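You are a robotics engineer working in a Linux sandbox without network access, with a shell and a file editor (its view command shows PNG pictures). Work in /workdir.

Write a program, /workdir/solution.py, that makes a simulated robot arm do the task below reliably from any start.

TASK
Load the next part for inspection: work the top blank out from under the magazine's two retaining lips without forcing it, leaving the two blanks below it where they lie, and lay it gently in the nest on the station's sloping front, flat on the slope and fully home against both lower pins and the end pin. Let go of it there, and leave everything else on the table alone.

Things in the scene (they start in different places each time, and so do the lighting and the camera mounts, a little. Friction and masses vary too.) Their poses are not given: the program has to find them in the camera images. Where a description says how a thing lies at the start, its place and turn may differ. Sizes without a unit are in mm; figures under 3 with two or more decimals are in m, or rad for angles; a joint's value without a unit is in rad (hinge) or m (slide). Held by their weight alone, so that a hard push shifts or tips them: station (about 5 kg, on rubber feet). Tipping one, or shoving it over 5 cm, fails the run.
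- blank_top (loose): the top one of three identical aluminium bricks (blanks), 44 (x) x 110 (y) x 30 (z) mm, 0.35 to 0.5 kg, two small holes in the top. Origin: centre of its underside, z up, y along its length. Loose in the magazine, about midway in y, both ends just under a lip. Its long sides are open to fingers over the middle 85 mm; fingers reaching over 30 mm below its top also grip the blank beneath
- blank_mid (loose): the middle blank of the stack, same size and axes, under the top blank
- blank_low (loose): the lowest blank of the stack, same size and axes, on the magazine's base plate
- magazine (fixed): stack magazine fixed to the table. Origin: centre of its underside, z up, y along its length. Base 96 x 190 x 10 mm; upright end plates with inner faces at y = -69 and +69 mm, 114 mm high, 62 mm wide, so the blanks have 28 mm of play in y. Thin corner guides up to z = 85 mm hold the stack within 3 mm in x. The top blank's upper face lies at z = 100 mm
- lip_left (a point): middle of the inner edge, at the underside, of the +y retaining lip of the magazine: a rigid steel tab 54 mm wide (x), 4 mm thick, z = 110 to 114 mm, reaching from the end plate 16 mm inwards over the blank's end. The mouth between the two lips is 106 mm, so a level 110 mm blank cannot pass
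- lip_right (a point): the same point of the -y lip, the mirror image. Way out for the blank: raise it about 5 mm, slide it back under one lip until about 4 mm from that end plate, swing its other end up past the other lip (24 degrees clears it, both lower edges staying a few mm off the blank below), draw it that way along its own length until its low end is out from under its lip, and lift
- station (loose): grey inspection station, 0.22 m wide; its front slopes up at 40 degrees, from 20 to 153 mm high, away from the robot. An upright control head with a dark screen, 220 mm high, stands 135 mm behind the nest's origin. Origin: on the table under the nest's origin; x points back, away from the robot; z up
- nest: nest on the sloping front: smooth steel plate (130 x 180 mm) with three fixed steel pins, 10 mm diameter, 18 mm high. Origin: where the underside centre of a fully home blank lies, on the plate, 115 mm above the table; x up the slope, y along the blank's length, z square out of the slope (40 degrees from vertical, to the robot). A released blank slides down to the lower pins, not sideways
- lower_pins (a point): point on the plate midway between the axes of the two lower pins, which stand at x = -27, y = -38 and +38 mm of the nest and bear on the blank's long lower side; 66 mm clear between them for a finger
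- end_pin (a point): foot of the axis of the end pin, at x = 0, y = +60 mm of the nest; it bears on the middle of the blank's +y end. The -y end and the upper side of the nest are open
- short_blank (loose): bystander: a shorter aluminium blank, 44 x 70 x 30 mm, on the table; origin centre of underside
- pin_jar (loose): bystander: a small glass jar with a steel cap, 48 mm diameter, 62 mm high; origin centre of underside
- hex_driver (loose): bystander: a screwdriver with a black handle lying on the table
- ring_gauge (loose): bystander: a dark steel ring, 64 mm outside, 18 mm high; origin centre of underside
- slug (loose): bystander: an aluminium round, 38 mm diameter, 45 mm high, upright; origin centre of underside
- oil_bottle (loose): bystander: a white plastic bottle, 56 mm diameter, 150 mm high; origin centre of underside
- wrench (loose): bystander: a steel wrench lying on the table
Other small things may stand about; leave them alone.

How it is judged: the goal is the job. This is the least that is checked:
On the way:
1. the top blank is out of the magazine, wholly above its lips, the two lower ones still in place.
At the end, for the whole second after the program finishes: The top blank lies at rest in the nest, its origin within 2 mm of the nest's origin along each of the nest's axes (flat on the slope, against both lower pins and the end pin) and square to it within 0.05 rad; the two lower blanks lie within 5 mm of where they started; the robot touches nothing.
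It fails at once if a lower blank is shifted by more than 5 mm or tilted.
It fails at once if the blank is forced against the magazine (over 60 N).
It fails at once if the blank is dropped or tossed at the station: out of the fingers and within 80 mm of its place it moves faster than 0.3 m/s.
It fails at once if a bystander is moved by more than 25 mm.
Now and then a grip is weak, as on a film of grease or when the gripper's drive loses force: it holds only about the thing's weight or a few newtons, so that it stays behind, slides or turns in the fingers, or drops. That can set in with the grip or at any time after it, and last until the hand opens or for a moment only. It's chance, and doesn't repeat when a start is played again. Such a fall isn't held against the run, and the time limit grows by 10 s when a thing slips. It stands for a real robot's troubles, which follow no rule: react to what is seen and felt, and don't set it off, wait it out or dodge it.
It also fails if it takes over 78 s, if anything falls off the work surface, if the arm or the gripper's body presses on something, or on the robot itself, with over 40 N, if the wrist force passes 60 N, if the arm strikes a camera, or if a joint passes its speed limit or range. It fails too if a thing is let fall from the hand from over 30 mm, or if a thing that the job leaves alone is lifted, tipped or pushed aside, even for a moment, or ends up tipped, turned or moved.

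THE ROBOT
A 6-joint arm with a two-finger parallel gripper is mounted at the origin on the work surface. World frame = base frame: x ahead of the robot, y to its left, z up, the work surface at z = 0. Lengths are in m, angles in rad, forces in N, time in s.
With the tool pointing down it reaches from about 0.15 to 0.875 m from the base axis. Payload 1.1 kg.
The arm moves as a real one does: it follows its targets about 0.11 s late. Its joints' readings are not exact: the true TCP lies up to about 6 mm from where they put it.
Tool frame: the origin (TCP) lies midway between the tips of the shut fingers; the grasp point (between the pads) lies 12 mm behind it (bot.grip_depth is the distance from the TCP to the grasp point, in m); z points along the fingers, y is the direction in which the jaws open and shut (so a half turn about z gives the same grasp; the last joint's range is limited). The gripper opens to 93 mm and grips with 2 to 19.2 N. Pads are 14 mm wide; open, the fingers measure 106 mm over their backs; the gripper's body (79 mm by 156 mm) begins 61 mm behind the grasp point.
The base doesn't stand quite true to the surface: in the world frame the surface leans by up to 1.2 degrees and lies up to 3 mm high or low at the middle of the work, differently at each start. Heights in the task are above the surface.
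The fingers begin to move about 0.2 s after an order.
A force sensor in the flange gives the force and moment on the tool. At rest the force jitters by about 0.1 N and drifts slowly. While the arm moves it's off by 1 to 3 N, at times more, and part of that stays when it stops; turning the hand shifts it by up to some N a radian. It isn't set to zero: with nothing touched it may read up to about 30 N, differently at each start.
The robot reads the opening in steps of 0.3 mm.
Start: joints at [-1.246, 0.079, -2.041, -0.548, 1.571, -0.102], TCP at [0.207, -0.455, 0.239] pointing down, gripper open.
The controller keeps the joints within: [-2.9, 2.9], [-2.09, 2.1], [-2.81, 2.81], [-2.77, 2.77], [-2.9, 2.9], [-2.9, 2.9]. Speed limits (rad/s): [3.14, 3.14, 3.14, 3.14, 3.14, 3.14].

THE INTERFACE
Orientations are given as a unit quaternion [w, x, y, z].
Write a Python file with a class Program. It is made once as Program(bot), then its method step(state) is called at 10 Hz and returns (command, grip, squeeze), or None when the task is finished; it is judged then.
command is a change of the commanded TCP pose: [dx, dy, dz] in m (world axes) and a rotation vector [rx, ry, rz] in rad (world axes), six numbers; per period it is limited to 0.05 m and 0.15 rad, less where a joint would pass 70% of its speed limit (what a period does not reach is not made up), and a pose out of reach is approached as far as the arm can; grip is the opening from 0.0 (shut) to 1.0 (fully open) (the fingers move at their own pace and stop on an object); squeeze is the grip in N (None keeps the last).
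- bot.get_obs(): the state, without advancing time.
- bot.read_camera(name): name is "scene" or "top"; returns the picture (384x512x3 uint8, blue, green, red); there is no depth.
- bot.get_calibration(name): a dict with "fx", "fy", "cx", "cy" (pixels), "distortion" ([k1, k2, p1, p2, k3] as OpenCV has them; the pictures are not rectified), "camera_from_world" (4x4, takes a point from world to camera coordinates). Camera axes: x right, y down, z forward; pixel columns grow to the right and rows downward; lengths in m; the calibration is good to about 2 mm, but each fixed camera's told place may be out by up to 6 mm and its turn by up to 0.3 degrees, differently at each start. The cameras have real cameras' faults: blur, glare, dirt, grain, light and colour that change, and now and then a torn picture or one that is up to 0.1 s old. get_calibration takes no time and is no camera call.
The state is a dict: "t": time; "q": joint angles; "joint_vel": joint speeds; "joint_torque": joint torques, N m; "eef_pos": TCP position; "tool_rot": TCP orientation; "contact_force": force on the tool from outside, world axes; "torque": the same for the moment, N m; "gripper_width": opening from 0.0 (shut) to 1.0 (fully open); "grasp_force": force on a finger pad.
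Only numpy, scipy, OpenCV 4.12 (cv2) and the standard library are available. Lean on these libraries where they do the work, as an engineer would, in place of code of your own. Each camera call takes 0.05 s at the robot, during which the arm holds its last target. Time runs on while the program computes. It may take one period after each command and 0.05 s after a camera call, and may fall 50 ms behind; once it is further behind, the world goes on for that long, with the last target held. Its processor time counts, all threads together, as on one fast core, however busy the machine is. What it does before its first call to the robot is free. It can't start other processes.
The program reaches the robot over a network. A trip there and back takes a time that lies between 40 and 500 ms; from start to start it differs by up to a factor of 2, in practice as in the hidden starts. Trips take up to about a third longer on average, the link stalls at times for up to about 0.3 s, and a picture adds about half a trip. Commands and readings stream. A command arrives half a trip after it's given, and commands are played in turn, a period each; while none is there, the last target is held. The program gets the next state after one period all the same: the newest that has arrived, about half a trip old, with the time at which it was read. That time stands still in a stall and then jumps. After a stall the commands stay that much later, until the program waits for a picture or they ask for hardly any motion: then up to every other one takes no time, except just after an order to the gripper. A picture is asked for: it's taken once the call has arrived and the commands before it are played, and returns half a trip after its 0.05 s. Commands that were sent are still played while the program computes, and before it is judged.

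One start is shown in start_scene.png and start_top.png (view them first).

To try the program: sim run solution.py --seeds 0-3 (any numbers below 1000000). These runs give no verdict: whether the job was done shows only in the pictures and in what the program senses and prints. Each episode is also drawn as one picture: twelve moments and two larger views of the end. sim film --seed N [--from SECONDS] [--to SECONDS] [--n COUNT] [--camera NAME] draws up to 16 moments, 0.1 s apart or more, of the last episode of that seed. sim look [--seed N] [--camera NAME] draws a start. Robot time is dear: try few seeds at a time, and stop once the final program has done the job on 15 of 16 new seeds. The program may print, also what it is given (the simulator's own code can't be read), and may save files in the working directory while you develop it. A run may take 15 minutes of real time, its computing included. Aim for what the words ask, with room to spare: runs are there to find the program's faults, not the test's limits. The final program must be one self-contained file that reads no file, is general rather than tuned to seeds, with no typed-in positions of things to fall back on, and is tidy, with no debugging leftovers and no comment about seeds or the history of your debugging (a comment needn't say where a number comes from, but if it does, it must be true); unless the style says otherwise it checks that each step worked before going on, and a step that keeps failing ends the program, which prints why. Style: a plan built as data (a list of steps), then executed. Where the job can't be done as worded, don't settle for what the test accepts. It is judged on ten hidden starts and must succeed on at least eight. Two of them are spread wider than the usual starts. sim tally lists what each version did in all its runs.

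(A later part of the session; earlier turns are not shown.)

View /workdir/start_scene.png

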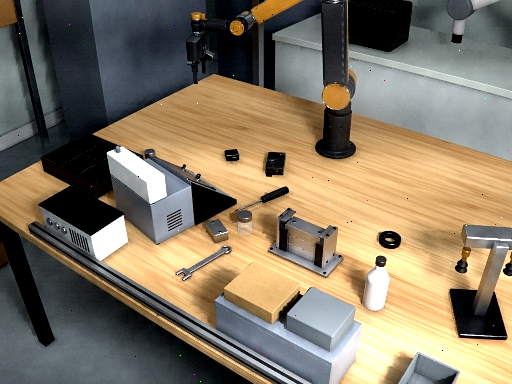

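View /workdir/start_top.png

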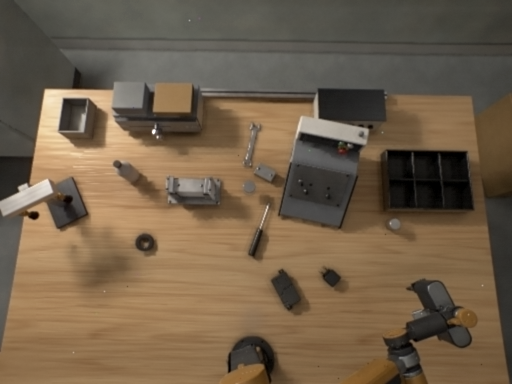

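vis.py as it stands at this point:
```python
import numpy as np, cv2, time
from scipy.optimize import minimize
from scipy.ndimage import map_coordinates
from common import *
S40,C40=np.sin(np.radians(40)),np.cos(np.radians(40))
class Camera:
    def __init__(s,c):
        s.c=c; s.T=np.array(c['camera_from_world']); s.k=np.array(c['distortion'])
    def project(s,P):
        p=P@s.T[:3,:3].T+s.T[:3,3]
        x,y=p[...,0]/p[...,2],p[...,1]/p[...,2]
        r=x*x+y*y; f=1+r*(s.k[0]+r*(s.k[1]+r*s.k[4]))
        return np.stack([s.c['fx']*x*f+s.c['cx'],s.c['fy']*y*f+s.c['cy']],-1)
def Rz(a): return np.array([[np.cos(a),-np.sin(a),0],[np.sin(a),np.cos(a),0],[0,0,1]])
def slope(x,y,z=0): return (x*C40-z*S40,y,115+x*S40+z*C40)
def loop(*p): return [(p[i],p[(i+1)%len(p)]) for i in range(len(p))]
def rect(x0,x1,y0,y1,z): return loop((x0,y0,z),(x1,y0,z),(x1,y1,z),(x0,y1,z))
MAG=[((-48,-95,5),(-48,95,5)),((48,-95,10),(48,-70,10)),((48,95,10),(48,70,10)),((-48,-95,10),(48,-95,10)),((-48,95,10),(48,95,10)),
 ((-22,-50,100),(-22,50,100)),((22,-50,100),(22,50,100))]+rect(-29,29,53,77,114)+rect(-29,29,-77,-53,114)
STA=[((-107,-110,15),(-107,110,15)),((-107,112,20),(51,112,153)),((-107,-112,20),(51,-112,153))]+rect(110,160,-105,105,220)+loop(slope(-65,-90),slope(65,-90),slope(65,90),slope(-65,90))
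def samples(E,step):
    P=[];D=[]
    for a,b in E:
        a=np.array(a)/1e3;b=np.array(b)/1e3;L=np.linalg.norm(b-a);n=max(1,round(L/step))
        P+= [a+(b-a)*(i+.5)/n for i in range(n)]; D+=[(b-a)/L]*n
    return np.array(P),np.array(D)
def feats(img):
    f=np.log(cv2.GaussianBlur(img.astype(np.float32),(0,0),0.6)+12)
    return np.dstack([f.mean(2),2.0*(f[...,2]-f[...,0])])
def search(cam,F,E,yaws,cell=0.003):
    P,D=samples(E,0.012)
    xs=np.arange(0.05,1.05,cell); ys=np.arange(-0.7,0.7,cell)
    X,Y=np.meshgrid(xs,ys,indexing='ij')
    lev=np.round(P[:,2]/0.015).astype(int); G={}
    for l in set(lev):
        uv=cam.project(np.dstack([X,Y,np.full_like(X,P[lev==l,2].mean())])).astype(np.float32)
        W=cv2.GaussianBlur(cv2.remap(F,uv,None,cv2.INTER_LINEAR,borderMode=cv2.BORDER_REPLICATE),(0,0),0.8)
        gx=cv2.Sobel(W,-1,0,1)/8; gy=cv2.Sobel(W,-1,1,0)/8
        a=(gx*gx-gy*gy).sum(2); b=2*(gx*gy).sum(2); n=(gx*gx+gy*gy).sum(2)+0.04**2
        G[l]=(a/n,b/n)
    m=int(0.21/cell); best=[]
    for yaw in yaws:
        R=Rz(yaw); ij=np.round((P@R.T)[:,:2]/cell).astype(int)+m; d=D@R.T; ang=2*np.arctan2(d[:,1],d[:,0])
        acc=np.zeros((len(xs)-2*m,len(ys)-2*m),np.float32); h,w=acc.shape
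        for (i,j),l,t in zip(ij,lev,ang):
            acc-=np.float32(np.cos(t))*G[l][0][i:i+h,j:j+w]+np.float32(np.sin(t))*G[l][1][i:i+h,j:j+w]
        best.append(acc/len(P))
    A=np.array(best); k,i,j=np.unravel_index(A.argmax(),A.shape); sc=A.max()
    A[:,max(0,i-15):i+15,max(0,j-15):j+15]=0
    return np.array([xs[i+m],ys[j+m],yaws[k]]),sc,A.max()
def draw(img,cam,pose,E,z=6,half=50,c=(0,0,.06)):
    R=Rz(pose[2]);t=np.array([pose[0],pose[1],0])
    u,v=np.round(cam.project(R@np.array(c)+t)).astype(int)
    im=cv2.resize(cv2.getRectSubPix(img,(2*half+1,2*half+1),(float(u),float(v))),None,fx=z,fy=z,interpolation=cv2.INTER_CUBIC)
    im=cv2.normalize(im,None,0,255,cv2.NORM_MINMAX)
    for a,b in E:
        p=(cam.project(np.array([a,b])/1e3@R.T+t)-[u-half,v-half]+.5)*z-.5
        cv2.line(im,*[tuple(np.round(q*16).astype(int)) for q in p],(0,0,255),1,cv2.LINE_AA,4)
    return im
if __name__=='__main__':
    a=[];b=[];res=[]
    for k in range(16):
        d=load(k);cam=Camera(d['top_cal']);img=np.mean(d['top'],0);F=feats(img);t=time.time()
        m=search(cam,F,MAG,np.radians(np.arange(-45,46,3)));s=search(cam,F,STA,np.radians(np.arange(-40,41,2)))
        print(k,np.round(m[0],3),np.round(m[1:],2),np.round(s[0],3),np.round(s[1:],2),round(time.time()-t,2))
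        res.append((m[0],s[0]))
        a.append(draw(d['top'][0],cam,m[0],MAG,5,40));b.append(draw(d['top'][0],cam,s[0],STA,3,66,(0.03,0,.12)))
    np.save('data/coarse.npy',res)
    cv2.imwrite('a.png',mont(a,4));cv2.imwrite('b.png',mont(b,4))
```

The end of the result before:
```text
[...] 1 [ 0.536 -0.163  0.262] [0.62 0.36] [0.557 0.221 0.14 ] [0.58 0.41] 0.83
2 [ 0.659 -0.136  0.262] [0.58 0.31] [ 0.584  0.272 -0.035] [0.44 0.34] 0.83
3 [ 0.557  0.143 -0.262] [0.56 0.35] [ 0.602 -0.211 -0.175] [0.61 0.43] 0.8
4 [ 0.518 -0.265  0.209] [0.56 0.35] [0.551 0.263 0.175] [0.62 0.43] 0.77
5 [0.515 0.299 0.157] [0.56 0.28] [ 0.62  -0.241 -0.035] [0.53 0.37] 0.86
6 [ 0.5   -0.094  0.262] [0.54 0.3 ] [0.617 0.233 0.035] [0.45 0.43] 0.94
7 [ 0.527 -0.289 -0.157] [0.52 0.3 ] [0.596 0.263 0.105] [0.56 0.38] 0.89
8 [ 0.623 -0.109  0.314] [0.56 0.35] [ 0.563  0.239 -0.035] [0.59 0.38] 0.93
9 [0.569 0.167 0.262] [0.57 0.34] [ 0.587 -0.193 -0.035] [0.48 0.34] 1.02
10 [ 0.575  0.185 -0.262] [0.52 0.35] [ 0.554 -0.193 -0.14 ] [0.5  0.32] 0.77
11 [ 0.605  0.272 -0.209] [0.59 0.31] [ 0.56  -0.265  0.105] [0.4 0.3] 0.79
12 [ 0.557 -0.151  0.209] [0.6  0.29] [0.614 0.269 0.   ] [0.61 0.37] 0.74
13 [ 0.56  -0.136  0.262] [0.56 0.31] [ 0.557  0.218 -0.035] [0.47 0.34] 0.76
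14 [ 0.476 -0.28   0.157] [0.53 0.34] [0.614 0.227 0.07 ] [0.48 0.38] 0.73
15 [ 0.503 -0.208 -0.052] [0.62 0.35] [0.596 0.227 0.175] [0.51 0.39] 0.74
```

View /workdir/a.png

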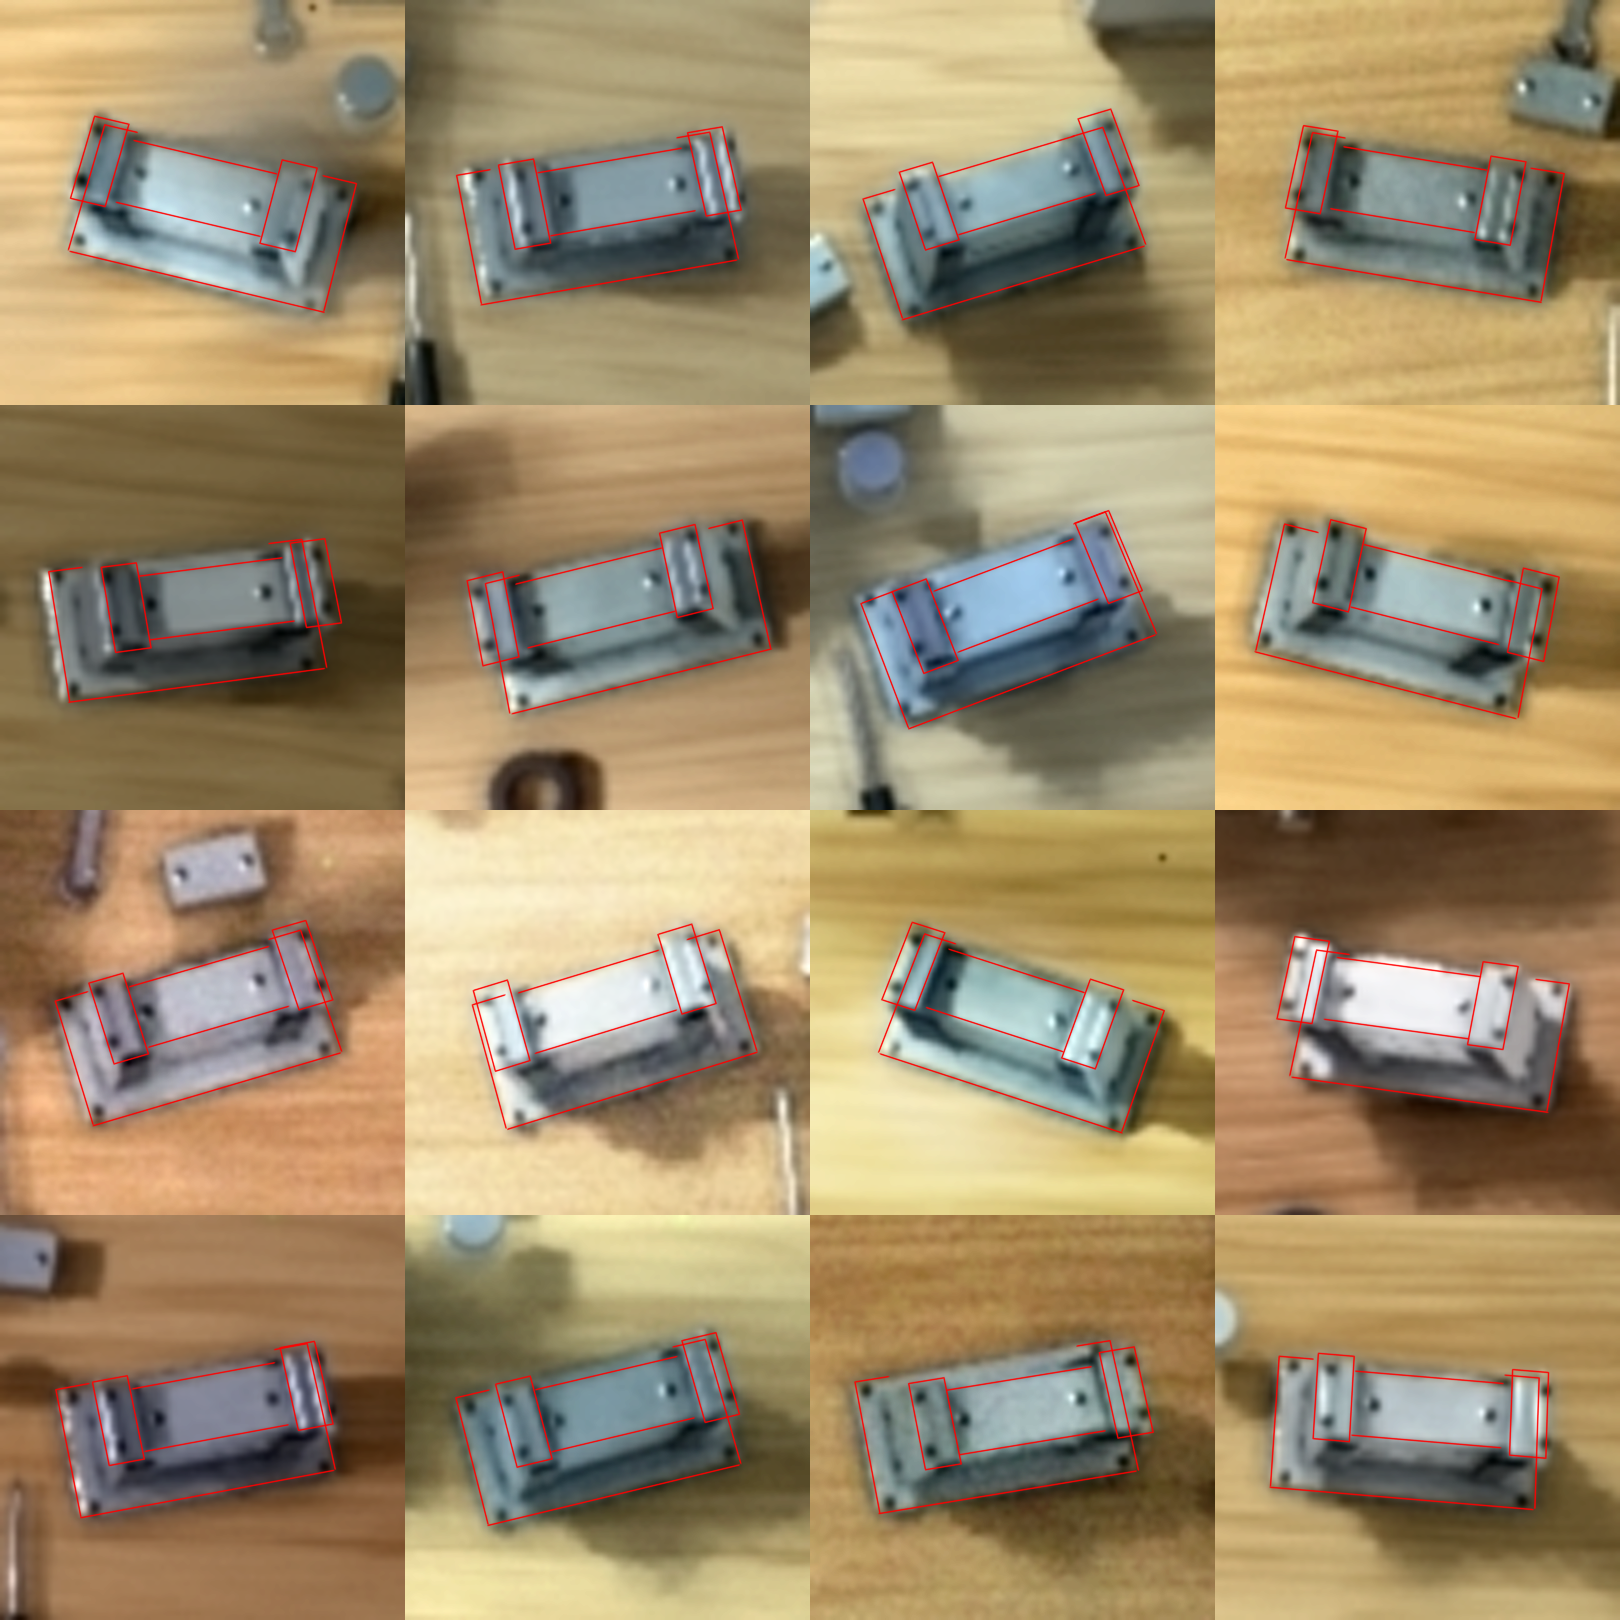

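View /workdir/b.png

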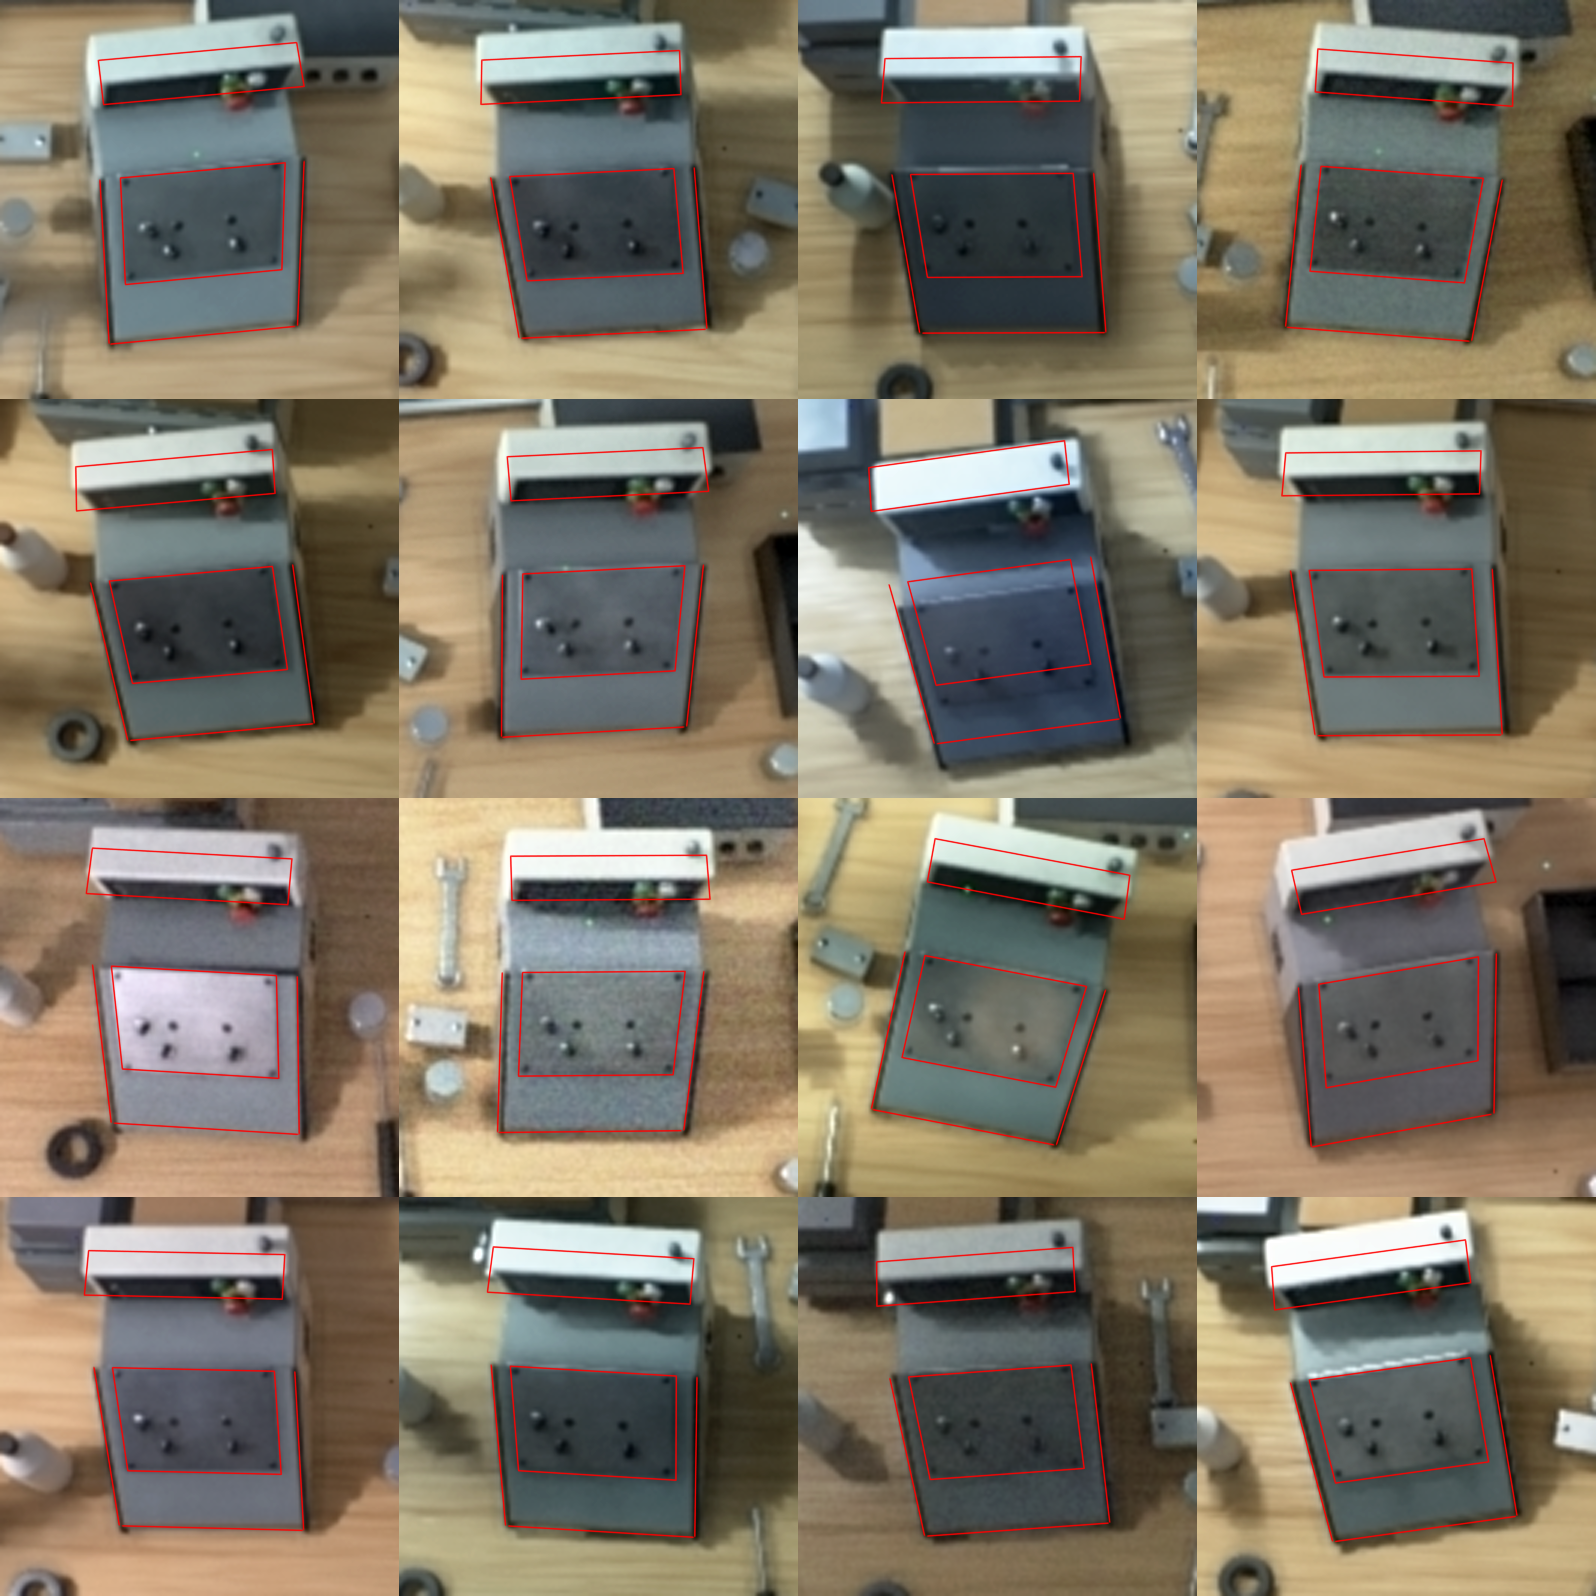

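```bash
cd /workdir; sed -i 's/rect(110,160,-105,105,220)/rect(135,185,-110,110,220)/' vis.py; cat > vis2.py <<'E'
from vis import *
def refine(cam,F,E,pose):
    P,D=samples(E,0.004)
    gx=cv2.Sobel(F,-1,1,0)/8; gy=cv2.Sobel(F,-1,0,1)/8
    G=np.dstack([gx,gy]); G=cv2.resize(G,None,fx=4,fy=4,interpolation=cv2.INTER_CUBIC)
    def world(p,Q): return Q@Rz(p[2]).T+[p[0],p[1],0]
    t=cam.project(world(pose,P+1e-3*D))-cam.project(world(pose,P)); t/=np.linalg.norm(t,axis=1)[:,None]
    def cost(p):
        uv=(cam.project(world(p,P))*4+1.5).astype(np.float32)
        g=cv2.remap(G,uv[None],None,cv2.INTER_LINEAR)[0]
        n=-t[:,1:]*g[:,:2]+t[:,:1]*g[:,2:]
        return -np.mean(np.log1p((n*n).sum(1)/0.04**2))
    r=minimize(cost,pose,method='Nelder-Mead',options=dict(initial_simplex=pose+np.vstack([np.zeros(3),np.diag([.002,.002,.02])]),xatol=1e-4,fatol=1e-4))
    return r.x,-r.fun
def rectify(img,cam,pose,pts):
    uv=cam.project(pts/1e3@Rz(pose[2]).T+[pose[0],pose[1],0]).astype(np.float32)
    w=cv2.remap(img.astype(np.float32),uv,None,cv2.INTER_CUBIC); return w/w.mean()
if __name__=='__main__':
    A={};res=[]
    for k in range(16):
        d=load(k);cam=Camera(d['top_cal']);img=np.mean(d['top'],0);F=feats(img);t=time.time()
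        m=search(cam,F,MAG,np.radians(np.arange(-45,46,3)));s=search(cam,F,STA,np.radians(np.arange(-40,41,2)))
        M=refine(cam,F,MAG,m[0]);S=refine(cam,F,STA,s[0]);res.append((M[0],S[0]))
        print(k,np.round(M[0],4),np.round([*m[1:],M[1]],2),np.round(S[0],4),np.round([*s[1:],S[1]],2))
        U,V=np.meshgrid(np.arange(60,-60,-.25),np.arange(125,-125,-.25),indexing='ij')
        for z in (10,100,114,220): A.setdefault(z,[]).append(rectify(img,cam,(S if z==220 else M)[0],np.dstack([U+(160 if z==220 else 0),V,0*U+z])))
        U,V=np.meshgrid(np.arange(80,-160,-.25),np.arange(125,-125,-.25),indexing='ij')
        A.setdefault('s',[]).append(rectify(img,cam,S[0],np.dstack(slope(U,V))))
    np.save('data/fine.npy',res)
    o={k:cv2.normalize(np.mean(v,0),None,0,255,cv2.NORM_MINMAX).astype(np.uint8) for k,v in A.items()}
    for k,im in o.items():
        x0=80 if k=='s' else 60
        for x in range(-160,81,10):
            for y in range(-120,121,10): cv2.circle(im,((125-y)*4,(x0-x)*4),2 if x==0 or y==0 else 1,(0,0,255),-1)
    cv2.imwrite('a.png',np.hstack([np.vstack([o[10],o[100],o[114]]),np.vstack([o[220],o['s']])]))
E
python3 vis2.py
```

View /workdir/a.png

```text
Traceback (most recent call last):
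  File "/workdir/vis2.py", line 22, in <module>
    m=search(cam,F,MAG,np.radians(np.arange(-45,46,3)));s=search(cam,F,STA,np.radians(np.arange(-40,41,2)))
                                                          ~~~~~~^^^^^^^^^^^^^^^^^^^^^^^^^^^^^^^^^^^^^^^^^^^
  File "/workdir/vis.py", line 46, in search
    acc-=np.float32(np.cos(t))*G[l][0][i:i+h,j:j+w]+np.float32(np.sin(t))*G[l][1][i:i+h,j:j+w]
ValueError: operands could not be broadcast together with shapes (194,327) (193,327) (194,327)
```

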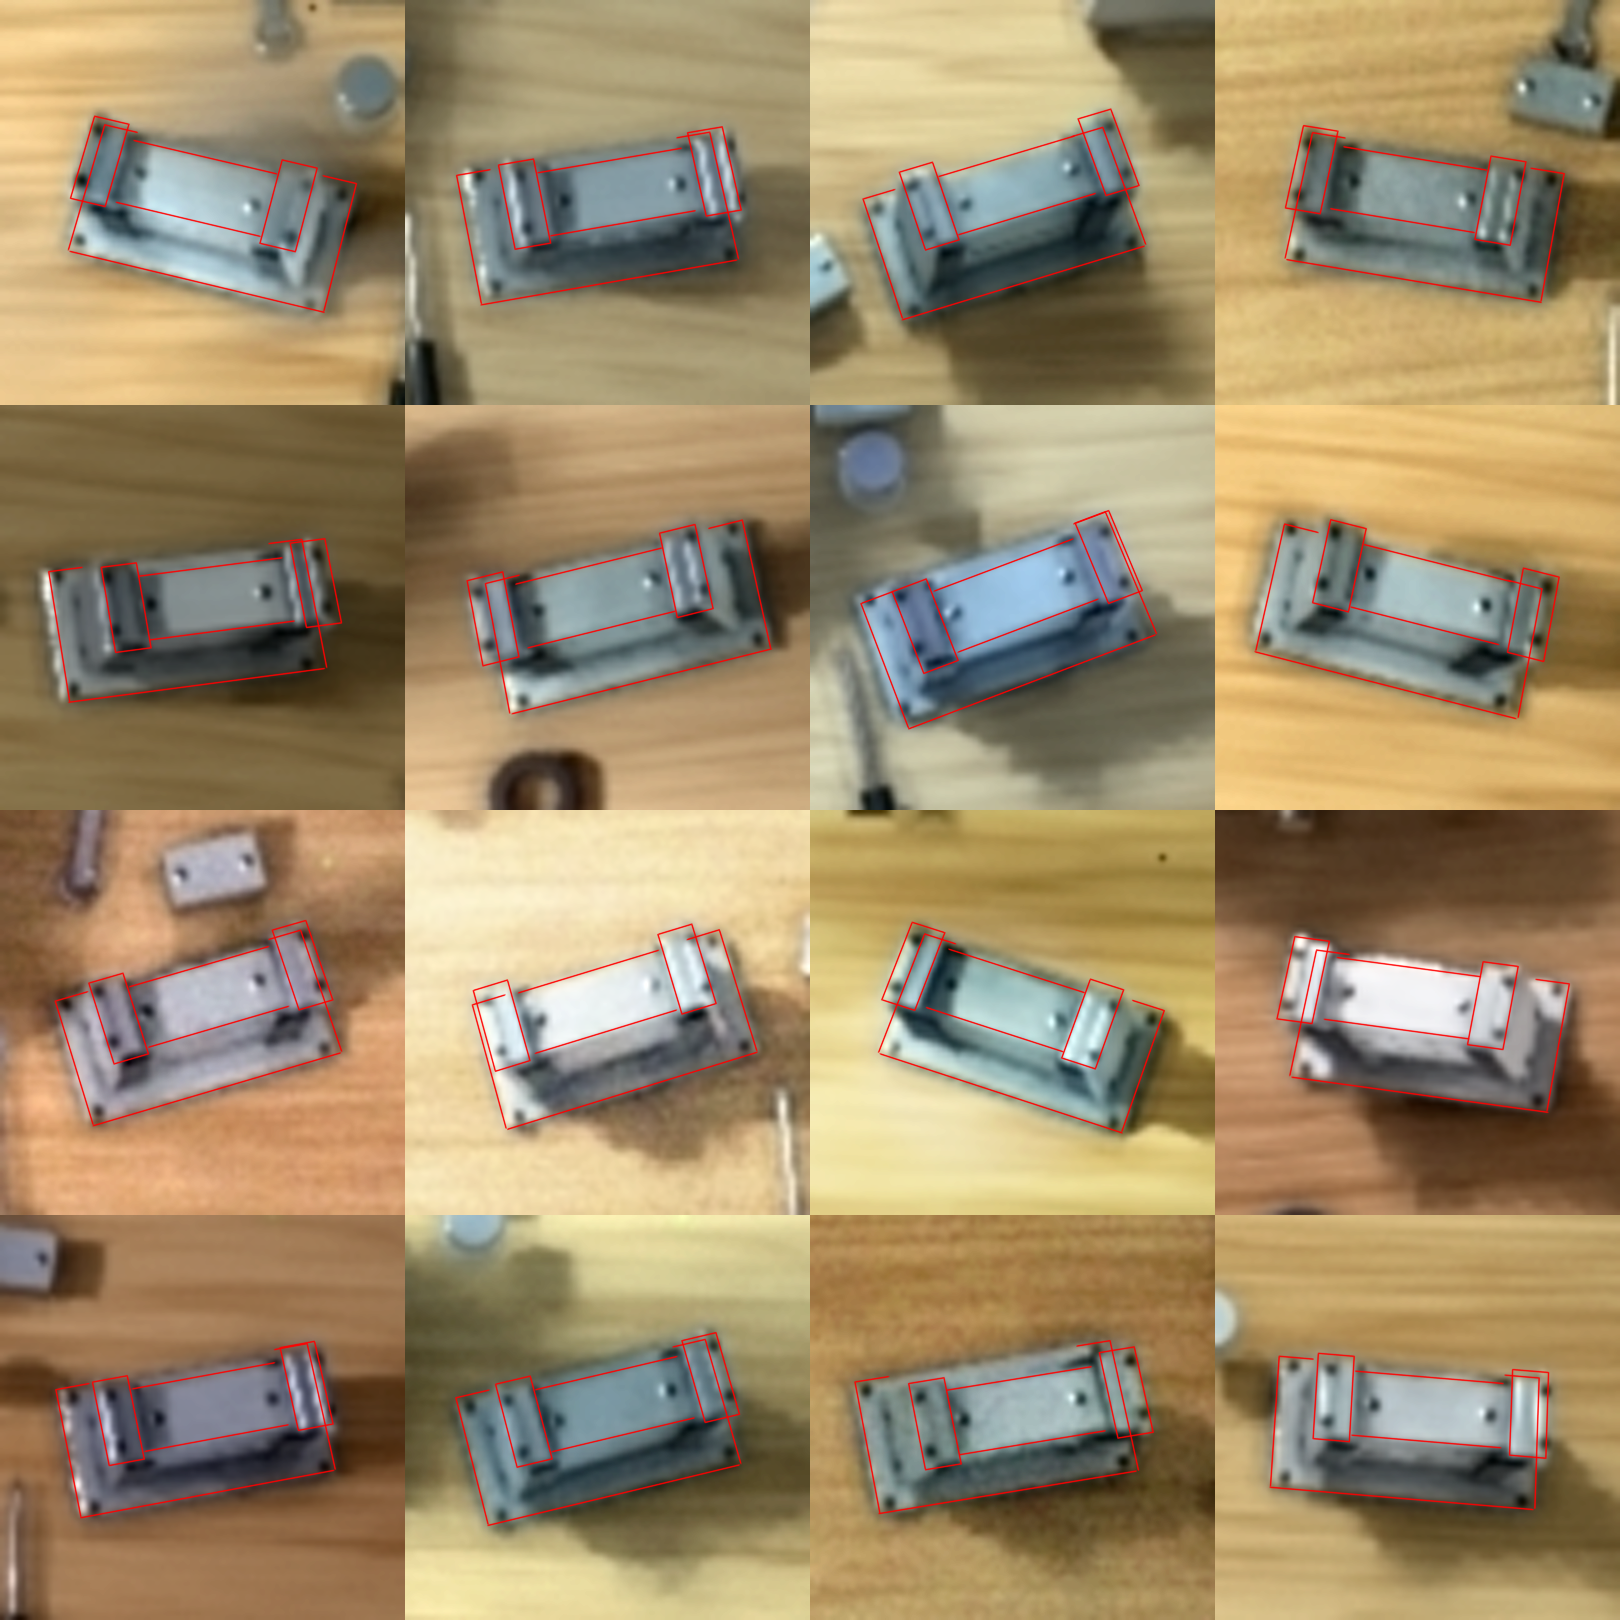

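```bash
cd /workdir; sed -i 's/int(0.21\/cell)/int(0.225\/cell)/' vis.py; python3 vis2.py
```

View /workdir/a.png

```text
0 [ 0.5677  0.1284 -0.2846] [0.45 0.33 1.72] [ 0.619  -0.1939  0.0851] [0.79 0.41 2.78]
1 [ 0.5362 -0.1646  0.2321] [0.62 0.35 2.67] [0.559  0.2225 0.1478] [0.79 0.44 2.85]
2 [ 0.6569 -0.1357  0.2671] [0.58 0.31 2.47] [ 0.5871  0.2742 -0.0387] [0.65 0.4  2.42]
3 [ 0.5571  0.1424 -0.2528] [0.56 0.35 2.56] [ 0.6049 -0.2089 -0.1883] [0.81 0.42 3.04]
4 [ 0.5188 -0.2645  0.1865] [0.56 0.35 2.51] [0.5524 0.2655 0.1745] [0.82 0.43 3.06]
5 [0.5166 0.2987 0.165 ] [0.56 0.28 2.63] [ 0.6207 -0.2395 -0.0493] [0.72 0.39 2.68]
6 [ 0.5018 -0.0899  0.2068] [0.54 0.3  2.14] [0.59   0.2244 0.0287] [0.66 0.38 2.32]
7 [ 0.5294 -0.2861 -0.1589] [0.52 0.3  2.4 ] [0.5985 0.263  0.1165] [0.78 0.41 2.84]
8 [ 0.6235 -0.1072  0.3055] [0.56 0.35 2.65] [ 0.5611  0.2391 -0.0263] [0.76 0.4  2.88]
9 [0.5681 0.1666 0.2613] [0.57 0.3  2.4 ] [ 0.5863 -0.1939 -0.0336] [0.67 0.39 2.42]
10 [ 0.574   0.1845 -0.2861] [0.52 0.35 1.78] [ 0.5552 -0.1915 -0.135 ] [0.68 0.38 2.2 ]
11 [ 0.6054  0.2716 -0.2134] [0.59 0.29 2.69] [ 0.5668 -0.2625  0.1011] [0.61 0.4  2.41]
12 [ 0.5559 -0.1517  0.1916] [0.6  0.29 2.71] [0.6152 0.2703 0.0103] [0.79 0.4  2.92]
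13 [ 0.5604 -0.1349  0.2863] [0.56 0.31 2.32] [ 0.5584  0.2186 -0.0436] [0.7  0.4  2.46]
14 [ 0.4758 -0.2794  0.1671] [0.53 0.34 2.25] [0.6169 0.2273 0.0477] [0.71 0.41 2.68]
15 [ 0.503  -0.2088 -0.0695] [0.62 0.35 2.64] [0.599  0.2288 0.1731] [0.72 0.38 2.7 ]
```

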